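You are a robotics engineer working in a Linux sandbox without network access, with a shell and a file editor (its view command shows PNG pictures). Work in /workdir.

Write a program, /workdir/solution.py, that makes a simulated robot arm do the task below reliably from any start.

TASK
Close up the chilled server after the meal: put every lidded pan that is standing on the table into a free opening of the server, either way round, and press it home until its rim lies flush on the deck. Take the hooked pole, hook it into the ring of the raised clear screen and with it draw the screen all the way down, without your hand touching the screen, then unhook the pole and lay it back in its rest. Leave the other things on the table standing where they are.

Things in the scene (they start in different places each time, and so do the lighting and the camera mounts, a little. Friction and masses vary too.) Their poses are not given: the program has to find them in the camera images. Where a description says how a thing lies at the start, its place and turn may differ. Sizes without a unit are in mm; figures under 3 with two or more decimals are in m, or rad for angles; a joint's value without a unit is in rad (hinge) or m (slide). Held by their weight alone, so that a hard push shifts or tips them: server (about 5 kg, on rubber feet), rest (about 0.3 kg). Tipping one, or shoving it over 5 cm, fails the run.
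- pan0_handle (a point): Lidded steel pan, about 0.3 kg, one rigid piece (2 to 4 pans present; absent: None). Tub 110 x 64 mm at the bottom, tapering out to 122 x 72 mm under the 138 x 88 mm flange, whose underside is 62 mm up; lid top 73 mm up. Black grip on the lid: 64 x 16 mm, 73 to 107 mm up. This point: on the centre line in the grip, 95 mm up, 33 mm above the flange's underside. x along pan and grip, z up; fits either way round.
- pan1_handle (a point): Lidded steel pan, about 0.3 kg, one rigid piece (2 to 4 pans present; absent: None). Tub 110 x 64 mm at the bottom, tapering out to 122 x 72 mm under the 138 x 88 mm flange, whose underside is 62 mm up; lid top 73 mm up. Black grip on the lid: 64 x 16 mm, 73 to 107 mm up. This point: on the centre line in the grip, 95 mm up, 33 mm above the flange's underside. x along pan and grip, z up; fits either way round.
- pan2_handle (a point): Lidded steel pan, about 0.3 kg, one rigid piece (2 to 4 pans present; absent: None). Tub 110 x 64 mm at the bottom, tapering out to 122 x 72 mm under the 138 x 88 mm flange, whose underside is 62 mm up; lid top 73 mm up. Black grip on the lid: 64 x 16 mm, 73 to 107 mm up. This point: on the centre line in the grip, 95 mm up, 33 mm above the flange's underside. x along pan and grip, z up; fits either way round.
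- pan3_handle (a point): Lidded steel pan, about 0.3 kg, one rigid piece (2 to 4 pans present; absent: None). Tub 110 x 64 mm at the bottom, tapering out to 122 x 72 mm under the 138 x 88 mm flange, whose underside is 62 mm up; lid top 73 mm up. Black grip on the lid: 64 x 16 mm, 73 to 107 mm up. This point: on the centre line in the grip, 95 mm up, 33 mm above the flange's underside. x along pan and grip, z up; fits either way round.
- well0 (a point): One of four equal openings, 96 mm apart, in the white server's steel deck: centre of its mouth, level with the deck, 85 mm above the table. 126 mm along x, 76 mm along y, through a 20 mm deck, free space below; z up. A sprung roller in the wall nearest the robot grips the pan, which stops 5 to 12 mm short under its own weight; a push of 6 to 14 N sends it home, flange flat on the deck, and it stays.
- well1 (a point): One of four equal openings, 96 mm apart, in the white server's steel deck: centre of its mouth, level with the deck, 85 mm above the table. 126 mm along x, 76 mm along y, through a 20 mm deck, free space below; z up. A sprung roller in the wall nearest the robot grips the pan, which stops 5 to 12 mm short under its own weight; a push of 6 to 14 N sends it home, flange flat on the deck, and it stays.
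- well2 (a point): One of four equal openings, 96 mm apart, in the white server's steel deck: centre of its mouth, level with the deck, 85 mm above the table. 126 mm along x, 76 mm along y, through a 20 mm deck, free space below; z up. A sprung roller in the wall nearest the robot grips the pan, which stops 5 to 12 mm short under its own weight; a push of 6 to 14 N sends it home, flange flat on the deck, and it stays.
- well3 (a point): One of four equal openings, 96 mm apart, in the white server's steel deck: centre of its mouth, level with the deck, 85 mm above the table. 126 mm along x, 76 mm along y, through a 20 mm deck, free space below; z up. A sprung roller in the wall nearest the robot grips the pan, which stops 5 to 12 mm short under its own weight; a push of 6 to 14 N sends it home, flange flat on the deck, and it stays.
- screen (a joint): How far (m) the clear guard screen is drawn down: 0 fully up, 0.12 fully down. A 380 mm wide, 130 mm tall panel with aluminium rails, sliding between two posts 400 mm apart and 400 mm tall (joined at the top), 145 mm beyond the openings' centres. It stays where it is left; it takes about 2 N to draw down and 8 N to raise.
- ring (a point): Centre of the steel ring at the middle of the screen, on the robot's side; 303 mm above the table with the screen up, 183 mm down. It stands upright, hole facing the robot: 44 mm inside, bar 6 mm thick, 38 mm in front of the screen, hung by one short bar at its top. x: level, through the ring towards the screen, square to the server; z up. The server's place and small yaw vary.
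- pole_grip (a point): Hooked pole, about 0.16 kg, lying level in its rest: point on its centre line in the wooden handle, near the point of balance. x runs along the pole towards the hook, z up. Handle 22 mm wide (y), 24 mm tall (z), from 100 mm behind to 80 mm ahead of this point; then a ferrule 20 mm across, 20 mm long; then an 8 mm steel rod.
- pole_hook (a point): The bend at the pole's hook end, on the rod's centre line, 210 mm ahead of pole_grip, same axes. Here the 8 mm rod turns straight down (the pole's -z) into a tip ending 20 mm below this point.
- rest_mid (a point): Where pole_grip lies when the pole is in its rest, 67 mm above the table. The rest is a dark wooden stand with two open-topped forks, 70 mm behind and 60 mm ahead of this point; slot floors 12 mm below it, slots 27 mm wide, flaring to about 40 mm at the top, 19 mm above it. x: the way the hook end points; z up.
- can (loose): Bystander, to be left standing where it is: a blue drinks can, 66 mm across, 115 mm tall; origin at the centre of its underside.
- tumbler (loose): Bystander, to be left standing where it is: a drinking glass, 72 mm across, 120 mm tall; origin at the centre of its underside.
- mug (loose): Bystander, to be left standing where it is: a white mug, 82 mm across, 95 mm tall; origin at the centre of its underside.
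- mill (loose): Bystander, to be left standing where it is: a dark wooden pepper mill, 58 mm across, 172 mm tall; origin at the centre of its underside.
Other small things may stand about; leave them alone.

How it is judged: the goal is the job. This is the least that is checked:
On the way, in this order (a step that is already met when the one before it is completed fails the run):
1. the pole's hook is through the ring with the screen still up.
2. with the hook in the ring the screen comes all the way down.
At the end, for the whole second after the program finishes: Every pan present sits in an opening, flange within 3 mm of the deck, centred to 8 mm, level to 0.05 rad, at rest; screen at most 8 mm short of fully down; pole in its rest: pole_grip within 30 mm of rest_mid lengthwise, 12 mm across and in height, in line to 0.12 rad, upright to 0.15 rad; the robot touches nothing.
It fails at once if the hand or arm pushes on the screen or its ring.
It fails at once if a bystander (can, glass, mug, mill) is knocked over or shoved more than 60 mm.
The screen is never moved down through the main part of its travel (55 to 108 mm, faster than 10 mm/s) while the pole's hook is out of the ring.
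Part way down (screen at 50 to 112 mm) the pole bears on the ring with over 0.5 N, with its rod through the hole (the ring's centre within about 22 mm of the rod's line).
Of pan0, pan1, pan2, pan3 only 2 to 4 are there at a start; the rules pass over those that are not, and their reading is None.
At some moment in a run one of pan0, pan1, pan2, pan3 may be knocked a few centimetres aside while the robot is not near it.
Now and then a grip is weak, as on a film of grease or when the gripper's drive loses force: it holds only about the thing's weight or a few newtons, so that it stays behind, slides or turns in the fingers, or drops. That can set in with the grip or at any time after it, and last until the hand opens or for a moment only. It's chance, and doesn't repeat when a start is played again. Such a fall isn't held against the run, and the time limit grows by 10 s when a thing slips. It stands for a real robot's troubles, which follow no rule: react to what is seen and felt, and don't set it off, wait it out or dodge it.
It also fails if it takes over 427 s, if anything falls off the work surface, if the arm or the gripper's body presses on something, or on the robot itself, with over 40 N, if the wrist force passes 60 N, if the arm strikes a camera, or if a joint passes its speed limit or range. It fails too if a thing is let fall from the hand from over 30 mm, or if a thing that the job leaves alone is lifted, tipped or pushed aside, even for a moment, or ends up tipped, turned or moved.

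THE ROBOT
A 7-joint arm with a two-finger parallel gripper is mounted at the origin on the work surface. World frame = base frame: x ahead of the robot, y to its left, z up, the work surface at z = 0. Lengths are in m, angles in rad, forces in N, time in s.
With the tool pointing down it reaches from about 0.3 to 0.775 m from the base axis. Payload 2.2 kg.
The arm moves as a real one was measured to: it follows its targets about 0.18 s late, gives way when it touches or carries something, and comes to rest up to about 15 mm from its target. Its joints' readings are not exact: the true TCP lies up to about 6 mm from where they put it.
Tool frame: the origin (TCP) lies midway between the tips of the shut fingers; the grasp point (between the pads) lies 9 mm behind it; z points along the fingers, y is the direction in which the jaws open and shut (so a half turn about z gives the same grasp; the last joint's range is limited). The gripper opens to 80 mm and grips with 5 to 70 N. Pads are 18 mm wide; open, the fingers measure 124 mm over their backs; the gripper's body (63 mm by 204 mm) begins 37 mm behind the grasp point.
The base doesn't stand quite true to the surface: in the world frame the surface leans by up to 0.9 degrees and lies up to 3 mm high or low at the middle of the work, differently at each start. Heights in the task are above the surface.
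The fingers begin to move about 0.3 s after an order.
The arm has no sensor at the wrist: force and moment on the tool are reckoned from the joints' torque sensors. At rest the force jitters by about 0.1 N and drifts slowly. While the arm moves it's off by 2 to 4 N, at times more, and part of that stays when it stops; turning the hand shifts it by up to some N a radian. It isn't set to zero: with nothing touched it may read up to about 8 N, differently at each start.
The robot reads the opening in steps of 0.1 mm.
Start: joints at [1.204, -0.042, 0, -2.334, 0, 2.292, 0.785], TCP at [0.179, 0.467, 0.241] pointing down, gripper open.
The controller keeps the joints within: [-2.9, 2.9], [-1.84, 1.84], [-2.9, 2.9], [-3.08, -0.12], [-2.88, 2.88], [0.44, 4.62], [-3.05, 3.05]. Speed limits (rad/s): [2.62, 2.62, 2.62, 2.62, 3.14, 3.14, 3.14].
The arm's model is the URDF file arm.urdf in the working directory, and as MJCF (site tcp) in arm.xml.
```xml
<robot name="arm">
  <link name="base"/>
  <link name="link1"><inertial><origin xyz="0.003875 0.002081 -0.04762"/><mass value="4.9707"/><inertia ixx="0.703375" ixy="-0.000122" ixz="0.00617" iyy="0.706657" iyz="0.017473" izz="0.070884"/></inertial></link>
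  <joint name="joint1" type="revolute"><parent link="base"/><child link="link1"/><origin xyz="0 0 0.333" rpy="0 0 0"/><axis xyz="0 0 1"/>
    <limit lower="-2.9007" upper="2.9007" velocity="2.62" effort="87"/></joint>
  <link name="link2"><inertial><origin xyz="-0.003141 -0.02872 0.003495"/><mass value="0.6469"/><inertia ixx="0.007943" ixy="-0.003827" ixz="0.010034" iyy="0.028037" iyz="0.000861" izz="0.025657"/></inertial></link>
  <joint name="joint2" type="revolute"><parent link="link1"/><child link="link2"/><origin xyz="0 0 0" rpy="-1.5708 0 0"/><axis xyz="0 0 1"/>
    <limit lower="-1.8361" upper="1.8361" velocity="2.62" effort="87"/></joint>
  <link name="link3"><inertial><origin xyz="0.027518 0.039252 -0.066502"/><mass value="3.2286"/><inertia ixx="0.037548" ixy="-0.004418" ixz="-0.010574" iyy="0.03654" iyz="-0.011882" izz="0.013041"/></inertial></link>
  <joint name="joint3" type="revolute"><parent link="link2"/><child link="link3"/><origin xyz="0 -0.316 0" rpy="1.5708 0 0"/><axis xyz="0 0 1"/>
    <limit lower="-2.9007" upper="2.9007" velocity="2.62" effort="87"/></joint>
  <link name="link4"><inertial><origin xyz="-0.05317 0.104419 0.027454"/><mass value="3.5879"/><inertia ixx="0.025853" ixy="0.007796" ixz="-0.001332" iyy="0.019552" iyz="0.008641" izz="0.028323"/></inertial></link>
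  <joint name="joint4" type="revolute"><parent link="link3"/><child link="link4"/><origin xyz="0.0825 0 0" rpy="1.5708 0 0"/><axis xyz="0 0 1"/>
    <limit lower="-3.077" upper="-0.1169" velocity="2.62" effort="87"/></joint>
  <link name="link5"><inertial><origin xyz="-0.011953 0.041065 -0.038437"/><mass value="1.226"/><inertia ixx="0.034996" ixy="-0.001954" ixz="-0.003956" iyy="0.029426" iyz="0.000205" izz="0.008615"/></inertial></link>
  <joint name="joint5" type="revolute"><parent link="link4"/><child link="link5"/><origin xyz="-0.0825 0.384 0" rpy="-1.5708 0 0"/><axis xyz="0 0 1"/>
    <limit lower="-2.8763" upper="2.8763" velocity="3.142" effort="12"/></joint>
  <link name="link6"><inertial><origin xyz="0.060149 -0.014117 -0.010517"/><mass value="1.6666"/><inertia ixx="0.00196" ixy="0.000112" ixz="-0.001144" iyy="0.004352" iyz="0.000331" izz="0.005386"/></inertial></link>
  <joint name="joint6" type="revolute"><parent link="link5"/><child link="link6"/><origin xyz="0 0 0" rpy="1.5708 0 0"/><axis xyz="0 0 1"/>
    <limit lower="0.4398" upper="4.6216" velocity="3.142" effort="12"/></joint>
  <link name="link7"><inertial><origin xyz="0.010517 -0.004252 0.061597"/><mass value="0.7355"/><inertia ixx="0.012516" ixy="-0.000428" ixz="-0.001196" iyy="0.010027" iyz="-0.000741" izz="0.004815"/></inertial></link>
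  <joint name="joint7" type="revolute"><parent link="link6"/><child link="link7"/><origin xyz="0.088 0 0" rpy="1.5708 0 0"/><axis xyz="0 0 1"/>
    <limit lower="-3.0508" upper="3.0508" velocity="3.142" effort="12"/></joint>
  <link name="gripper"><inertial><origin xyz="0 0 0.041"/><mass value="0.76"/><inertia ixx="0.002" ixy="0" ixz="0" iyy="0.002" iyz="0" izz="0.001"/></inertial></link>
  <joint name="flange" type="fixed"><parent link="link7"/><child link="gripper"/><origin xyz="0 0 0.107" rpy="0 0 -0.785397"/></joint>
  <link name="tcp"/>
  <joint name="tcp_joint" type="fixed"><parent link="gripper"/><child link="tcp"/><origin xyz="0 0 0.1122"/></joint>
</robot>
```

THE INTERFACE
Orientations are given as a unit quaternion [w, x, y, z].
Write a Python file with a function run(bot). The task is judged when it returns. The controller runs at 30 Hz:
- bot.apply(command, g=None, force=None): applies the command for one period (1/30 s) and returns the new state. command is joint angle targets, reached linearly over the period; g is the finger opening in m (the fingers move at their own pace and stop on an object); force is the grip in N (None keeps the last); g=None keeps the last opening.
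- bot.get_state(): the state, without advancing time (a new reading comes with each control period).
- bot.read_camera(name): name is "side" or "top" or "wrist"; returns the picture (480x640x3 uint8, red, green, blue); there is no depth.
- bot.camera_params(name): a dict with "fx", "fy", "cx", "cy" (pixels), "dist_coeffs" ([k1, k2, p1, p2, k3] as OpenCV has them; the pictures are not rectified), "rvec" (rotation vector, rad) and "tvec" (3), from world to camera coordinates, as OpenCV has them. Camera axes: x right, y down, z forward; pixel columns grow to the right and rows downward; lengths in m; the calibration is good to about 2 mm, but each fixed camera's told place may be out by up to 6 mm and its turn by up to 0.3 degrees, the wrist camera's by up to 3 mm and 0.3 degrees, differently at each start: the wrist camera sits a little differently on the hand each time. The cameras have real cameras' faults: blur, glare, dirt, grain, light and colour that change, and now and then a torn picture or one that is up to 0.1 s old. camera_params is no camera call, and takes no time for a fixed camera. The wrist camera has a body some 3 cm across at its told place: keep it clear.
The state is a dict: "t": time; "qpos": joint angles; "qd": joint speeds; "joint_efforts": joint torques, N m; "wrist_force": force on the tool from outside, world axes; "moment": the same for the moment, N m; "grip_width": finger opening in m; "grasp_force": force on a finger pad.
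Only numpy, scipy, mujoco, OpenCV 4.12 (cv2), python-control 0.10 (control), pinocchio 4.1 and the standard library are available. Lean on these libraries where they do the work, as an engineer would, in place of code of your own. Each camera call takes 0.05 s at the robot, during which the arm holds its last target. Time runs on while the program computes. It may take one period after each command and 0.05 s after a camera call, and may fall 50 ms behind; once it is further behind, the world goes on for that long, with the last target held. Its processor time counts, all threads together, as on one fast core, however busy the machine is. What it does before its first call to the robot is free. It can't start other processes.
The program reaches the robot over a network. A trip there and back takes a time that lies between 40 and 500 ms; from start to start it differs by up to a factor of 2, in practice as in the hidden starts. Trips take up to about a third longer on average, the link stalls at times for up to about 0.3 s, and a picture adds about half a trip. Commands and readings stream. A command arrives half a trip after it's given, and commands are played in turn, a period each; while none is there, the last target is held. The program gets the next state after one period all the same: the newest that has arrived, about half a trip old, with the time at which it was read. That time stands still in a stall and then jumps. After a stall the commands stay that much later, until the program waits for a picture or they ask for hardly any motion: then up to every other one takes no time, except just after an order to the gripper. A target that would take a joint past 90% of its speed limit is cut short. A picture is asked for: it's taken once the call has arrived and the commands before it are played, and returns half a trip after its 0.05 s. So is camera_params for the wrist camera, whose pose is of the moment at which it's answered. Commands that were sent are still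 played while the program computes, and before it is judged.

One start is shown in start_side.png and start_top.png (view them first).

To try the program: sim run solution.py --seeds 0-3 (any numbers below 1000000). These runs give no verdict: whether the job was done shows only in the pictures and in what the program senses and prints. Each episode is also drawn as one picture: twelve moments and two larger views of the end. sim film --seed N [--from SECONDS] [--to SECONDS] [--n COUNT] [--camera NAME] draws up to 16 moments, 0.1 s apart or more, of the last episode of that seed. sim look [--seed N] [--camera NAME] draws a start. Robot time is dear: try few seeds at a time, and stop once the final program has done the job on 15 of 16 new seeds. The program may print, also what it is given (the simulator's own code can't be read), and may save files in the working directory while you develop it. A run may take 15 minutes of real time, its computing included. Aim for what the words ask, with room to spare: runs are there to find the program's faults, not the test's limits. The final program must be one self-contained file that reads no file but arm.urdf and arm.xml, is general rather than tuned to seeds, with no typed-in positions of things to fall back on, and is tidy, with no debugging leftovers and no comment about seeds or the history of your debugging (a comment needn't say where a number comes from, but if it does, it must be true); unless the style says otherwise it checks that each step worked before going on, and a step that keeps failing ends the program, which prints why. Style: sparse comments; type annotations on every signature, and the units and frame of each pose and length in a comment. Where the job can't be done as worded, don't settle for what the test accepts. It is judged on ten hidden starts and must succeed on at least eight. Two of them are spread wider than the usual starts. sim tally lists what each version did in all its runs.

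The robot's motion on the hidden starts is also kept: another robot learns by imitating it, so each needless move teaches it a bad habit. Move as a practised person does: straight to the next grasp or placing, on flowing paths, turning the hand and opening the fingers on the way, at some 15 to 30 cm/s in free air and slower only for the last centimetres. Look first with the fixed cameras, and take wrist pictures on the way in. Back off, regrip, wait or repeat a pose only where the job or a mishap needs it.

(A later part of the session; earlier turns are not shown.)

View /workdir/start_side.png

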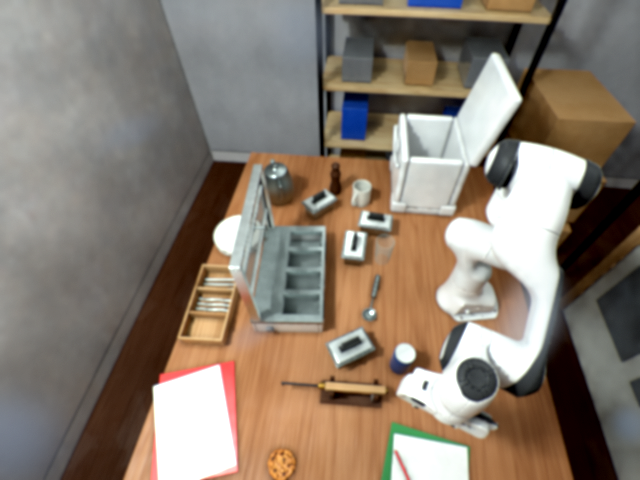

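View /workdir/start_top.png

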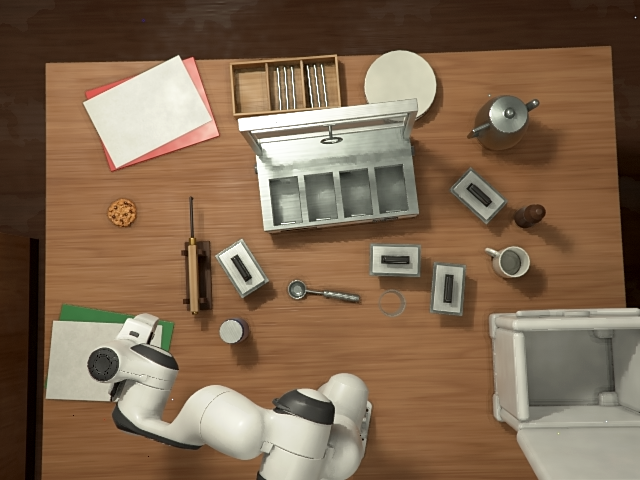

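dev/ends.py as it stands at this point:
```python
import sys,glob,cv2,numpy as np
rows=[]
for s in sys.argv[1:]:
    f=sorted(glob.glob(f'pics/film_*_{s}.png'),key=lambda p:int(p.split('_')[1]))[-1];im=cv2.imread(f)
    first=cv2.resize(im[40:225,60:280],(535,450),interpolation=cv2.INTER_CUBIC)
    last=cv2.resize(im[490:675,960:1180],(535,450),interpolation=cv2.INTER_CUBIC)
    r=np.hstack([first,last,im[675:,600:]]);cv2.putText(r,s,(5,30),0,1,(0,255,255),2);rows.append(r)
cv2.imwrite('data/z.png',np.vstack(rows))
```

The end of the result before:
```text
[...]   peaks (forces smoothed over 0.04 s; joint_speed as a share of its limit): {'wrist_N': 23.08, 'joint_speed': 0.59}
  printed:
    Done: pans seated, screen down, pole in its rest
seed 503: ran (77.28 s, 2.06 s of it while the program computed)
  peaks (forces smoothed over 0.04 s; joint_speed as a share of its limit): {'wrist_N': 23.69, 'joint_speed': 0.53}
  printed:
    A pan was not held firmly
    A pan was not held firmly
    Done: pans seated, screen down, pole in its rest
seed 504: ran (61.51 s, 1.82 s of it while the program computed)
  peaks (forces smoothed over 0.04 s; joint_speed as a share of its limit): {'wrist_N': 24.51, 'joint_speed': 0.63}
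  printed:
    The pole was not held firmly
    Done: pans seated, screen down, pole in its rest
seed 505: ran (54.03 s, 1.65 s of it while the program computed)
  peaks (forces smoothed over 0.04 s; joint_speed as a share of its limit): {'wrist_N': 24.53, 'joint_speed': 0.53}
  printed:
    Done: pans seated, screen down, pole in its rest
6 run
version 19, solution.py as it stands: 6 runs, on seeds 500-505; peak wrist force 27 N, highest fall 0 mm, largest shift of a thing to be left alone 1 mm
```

```bash
cd /workdir && sim run solution.py --seeds 506-510 | grep -v drawn; sim tally | tail -1; python dev/ends.py 500 501 502; cp data/z.png data/z1.png; python dev/ends.py 503 504 505; cp data/z.png data/z2.png; python dev/ends.py 506 507 508 509 510; python -c "
import cv2;cv2.imwrite('data/z.png',cv2.resize(cv2.imread('data/z.png'),None,fx=.85,fy=.85,interpolation=cv2.INTER_AREA))"
```

View /workdir/data/z1.png

View /workdir/data/z2.png

View /workdir/data/z.png

```text
seed 506: ran (66.56 s, 1.77 s of it while the program computed)
  peaks (forces smoothed over 0.04 s; joint_speed as a share of its limit): {'wrist_N': 24.83, 'joint_speed': 0.37}
  printed:
    Done: pans seated, screen down, pole in its rest
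seed 507: ran (54.28 s, 1.64 s of it while the program computed)
  peaks (forces smoothed over 0.04 s; joint_speed as a share of its limit): {'wrist_N': 23.8, 'joint_speed': 0.5}
  printed:
    Done: pans seated, screen down, pole in its rest
seed 508: ran (67.51 s, 2.06 s of it while the program computed)
  peaks (forces smoothed over 0.04 s; joint_speed as a share of its limit): {'wrist_N': 24.05, 'joint_speed': 0.59}
  printed:
    A pan was not held firmly
    A pan was not held firmly
    Done: pans seated, screen down, pole in its rest
seed 509: ran (62.6 s, 1.77 s of it while the program computed)
  peaks (forces smoothed over 0.04 s; joint_speed as a share of its limit): {'wrist_N': 23.91, 'joint_speed': 0.4}
  printed:
    A pan was not held firmly
    Done: pans seated, screen down, pole in its rest
seed 510: ran (100.53 s, 3.68 s of it while the program computed)
  peaks (forces smoothed over 0.04 s; joint_speed as a share of its limit): {'wrist_N': 24.81, 'joint_speed': 0.54}
  printed:
    A pan was not held firmly
    The pole slipped in the fingers
    The pole slipped in the fingers
    Done: pans seated, screen down, pole in its rest
5 run
version 19, solution.py as it stands: 11 runs, on seeds 500-510; peak wrist force 27 N, highest fall 2 mm, largest shift of a thing to be left alone 1 mm
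```

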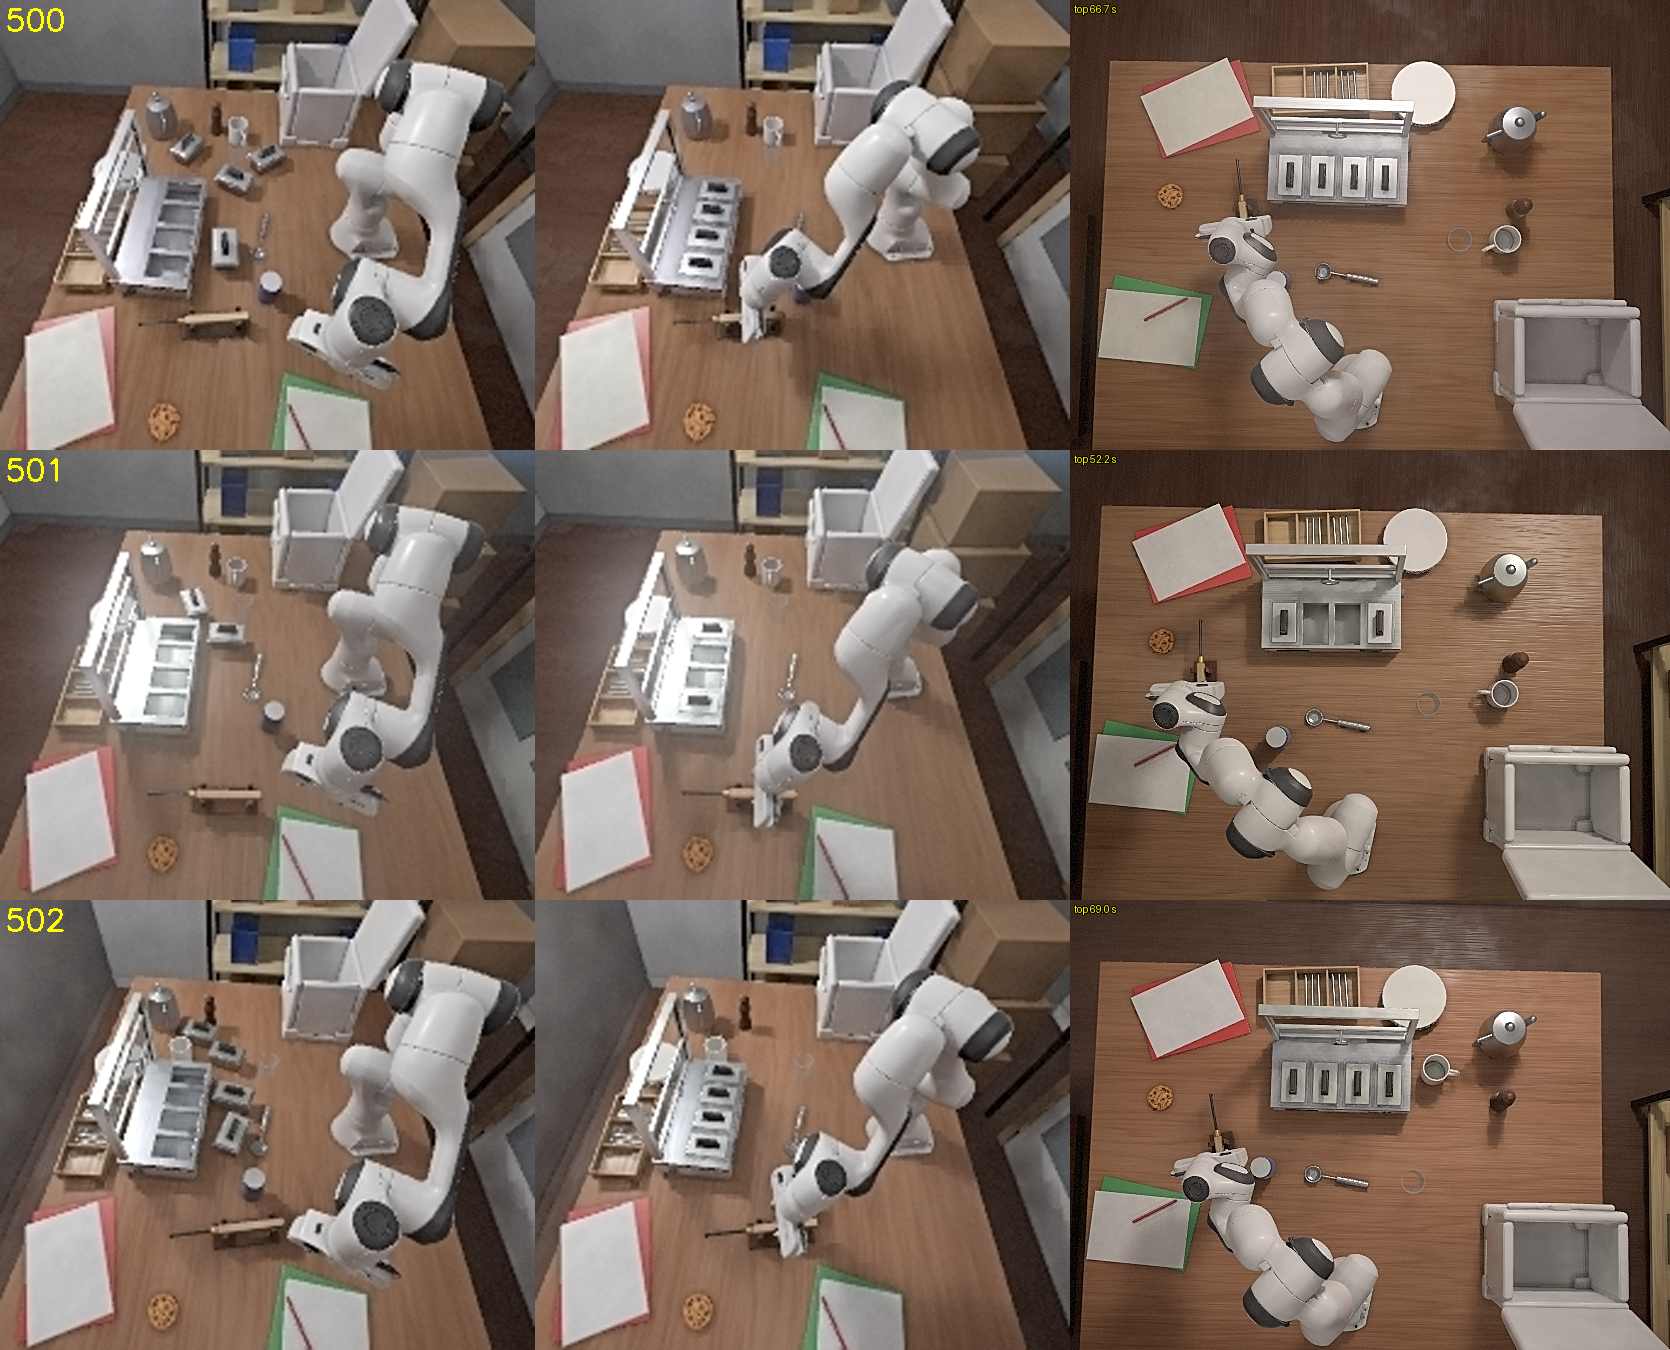

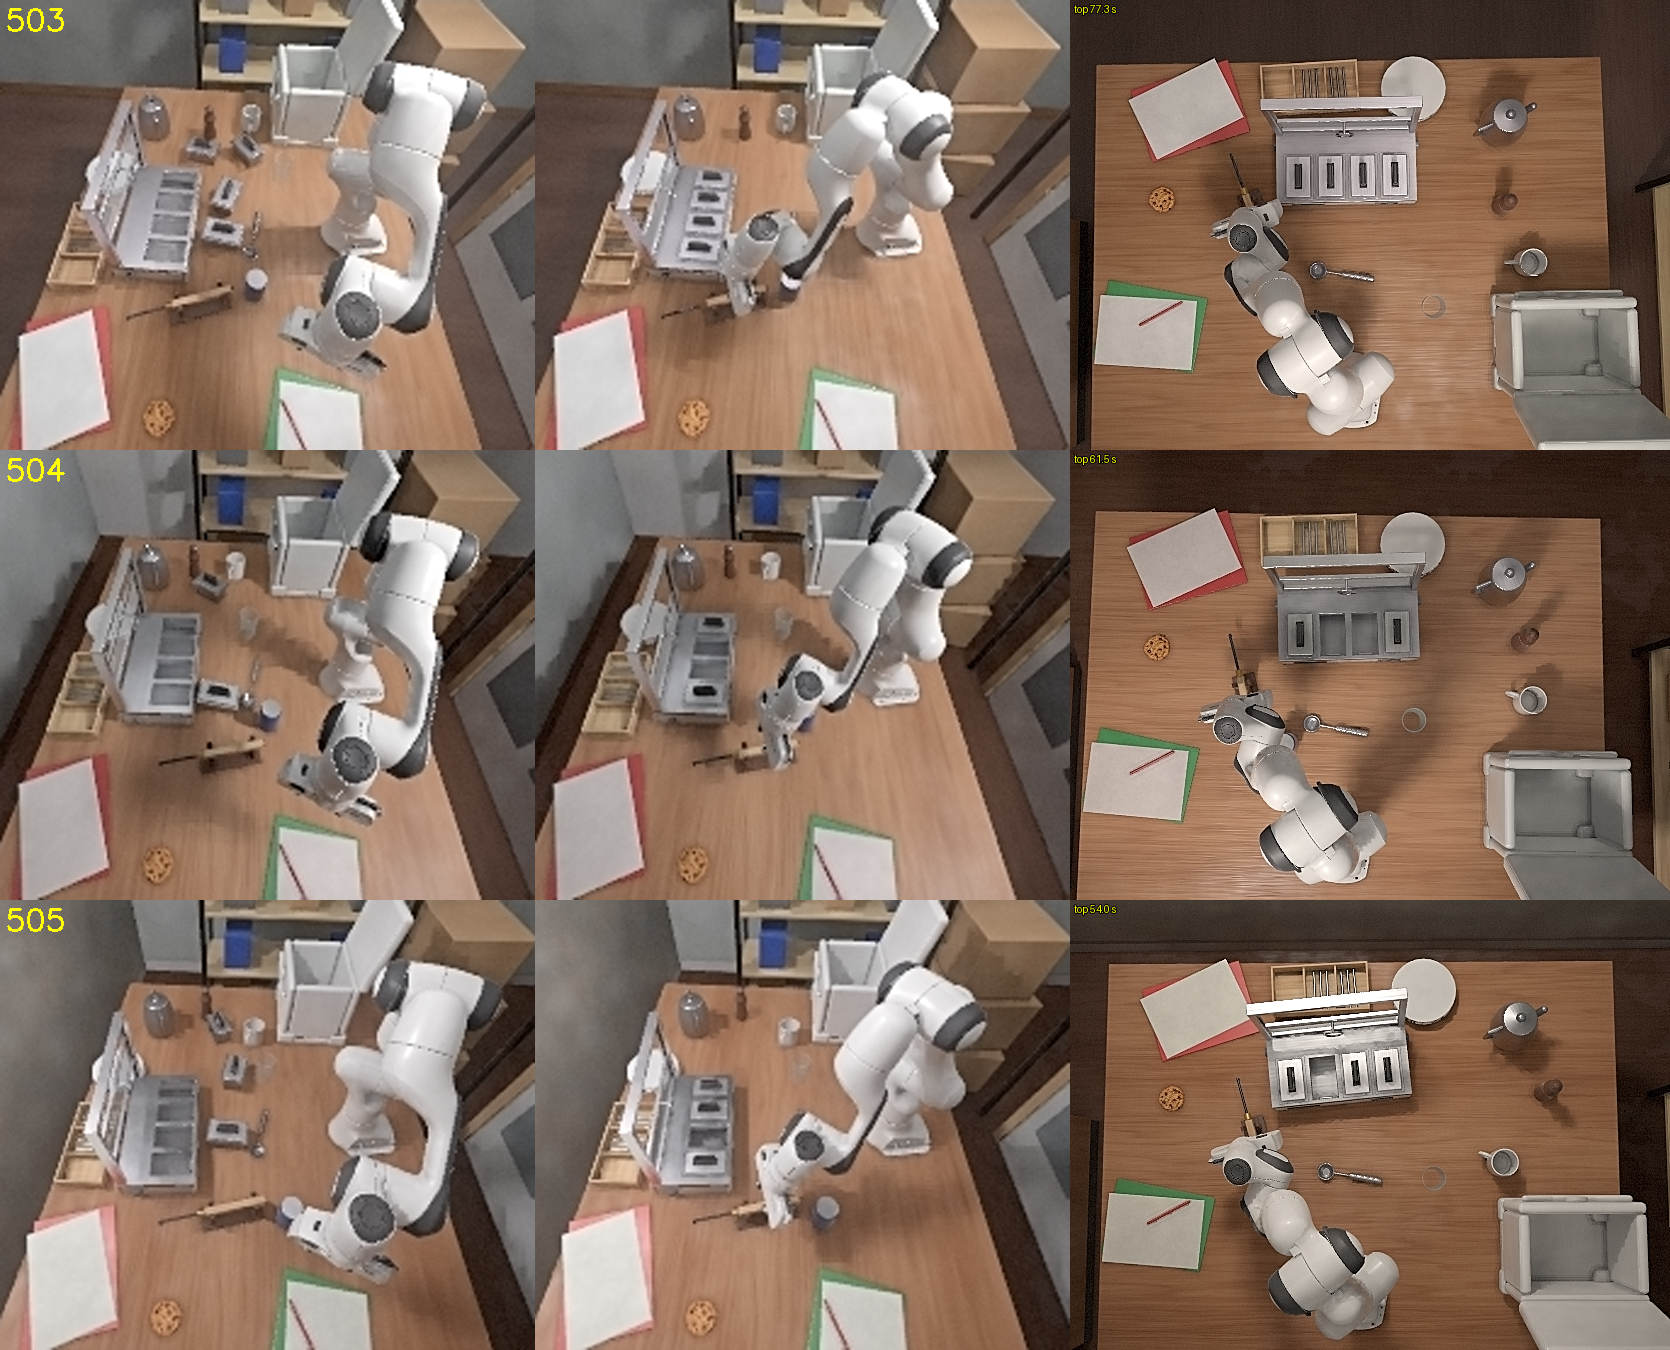

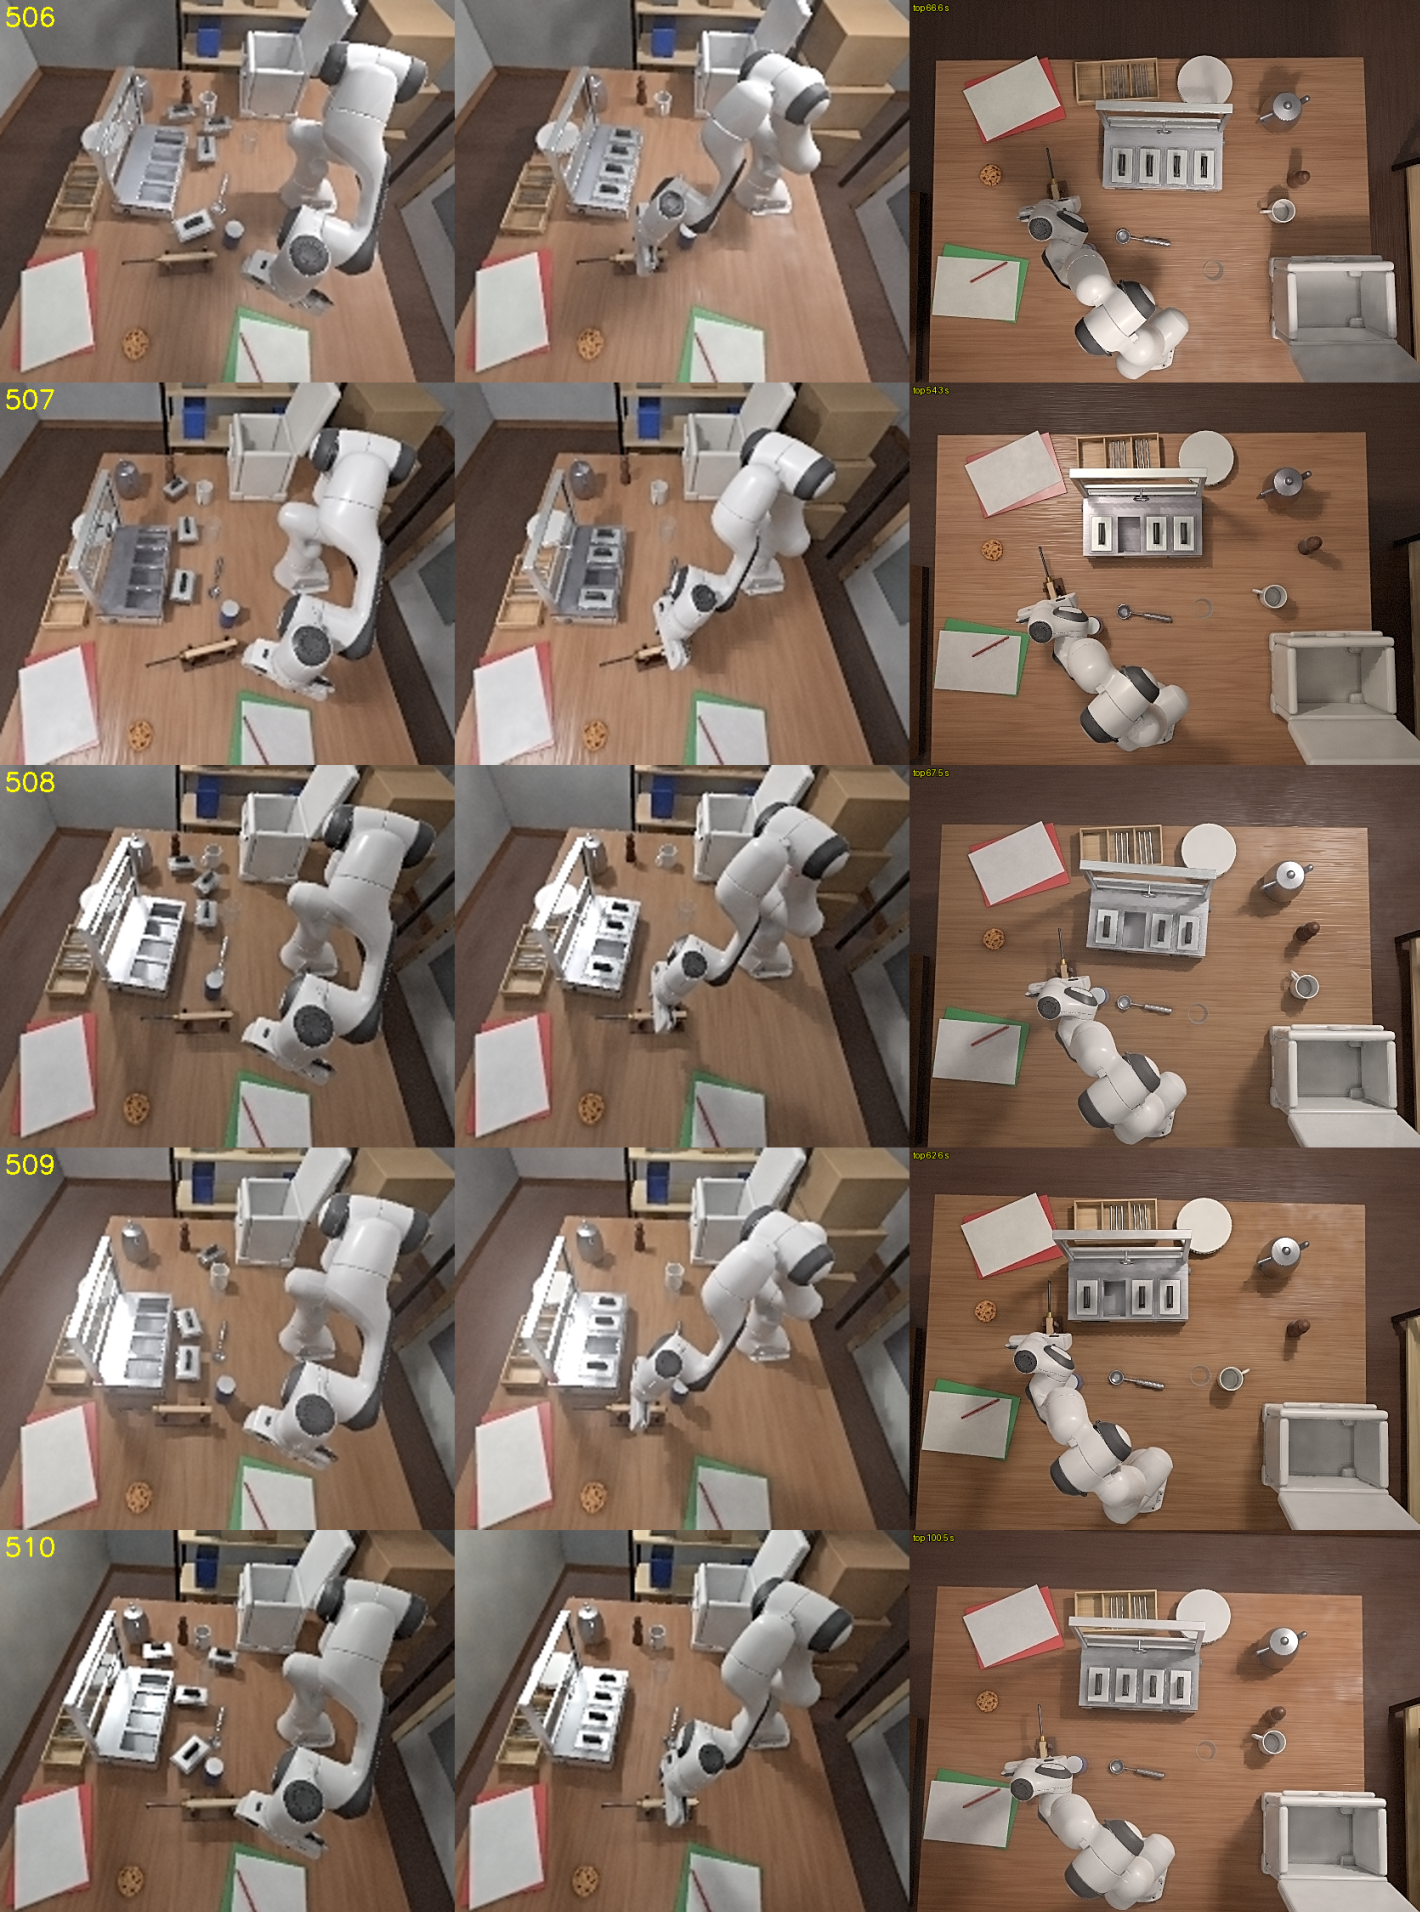

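```bash
cd /workdir && p=$(sim film --seed 510 --from 58 --to 79 --n 16 --camera wrist | sed 's/picture: //'); cp $p data/z1.png; p=$(sim film --seed 510 --from 79 --to 100 --n 16 --camera wrist | sed 's/picture: //'); python -c "
import cv2,numpy as np;cv2.imwrite('data/z.png',np.vstack([cv2.imread('data/z1.png'),cv2.imread('$p')]))"
```

View /workdir/data/z.png

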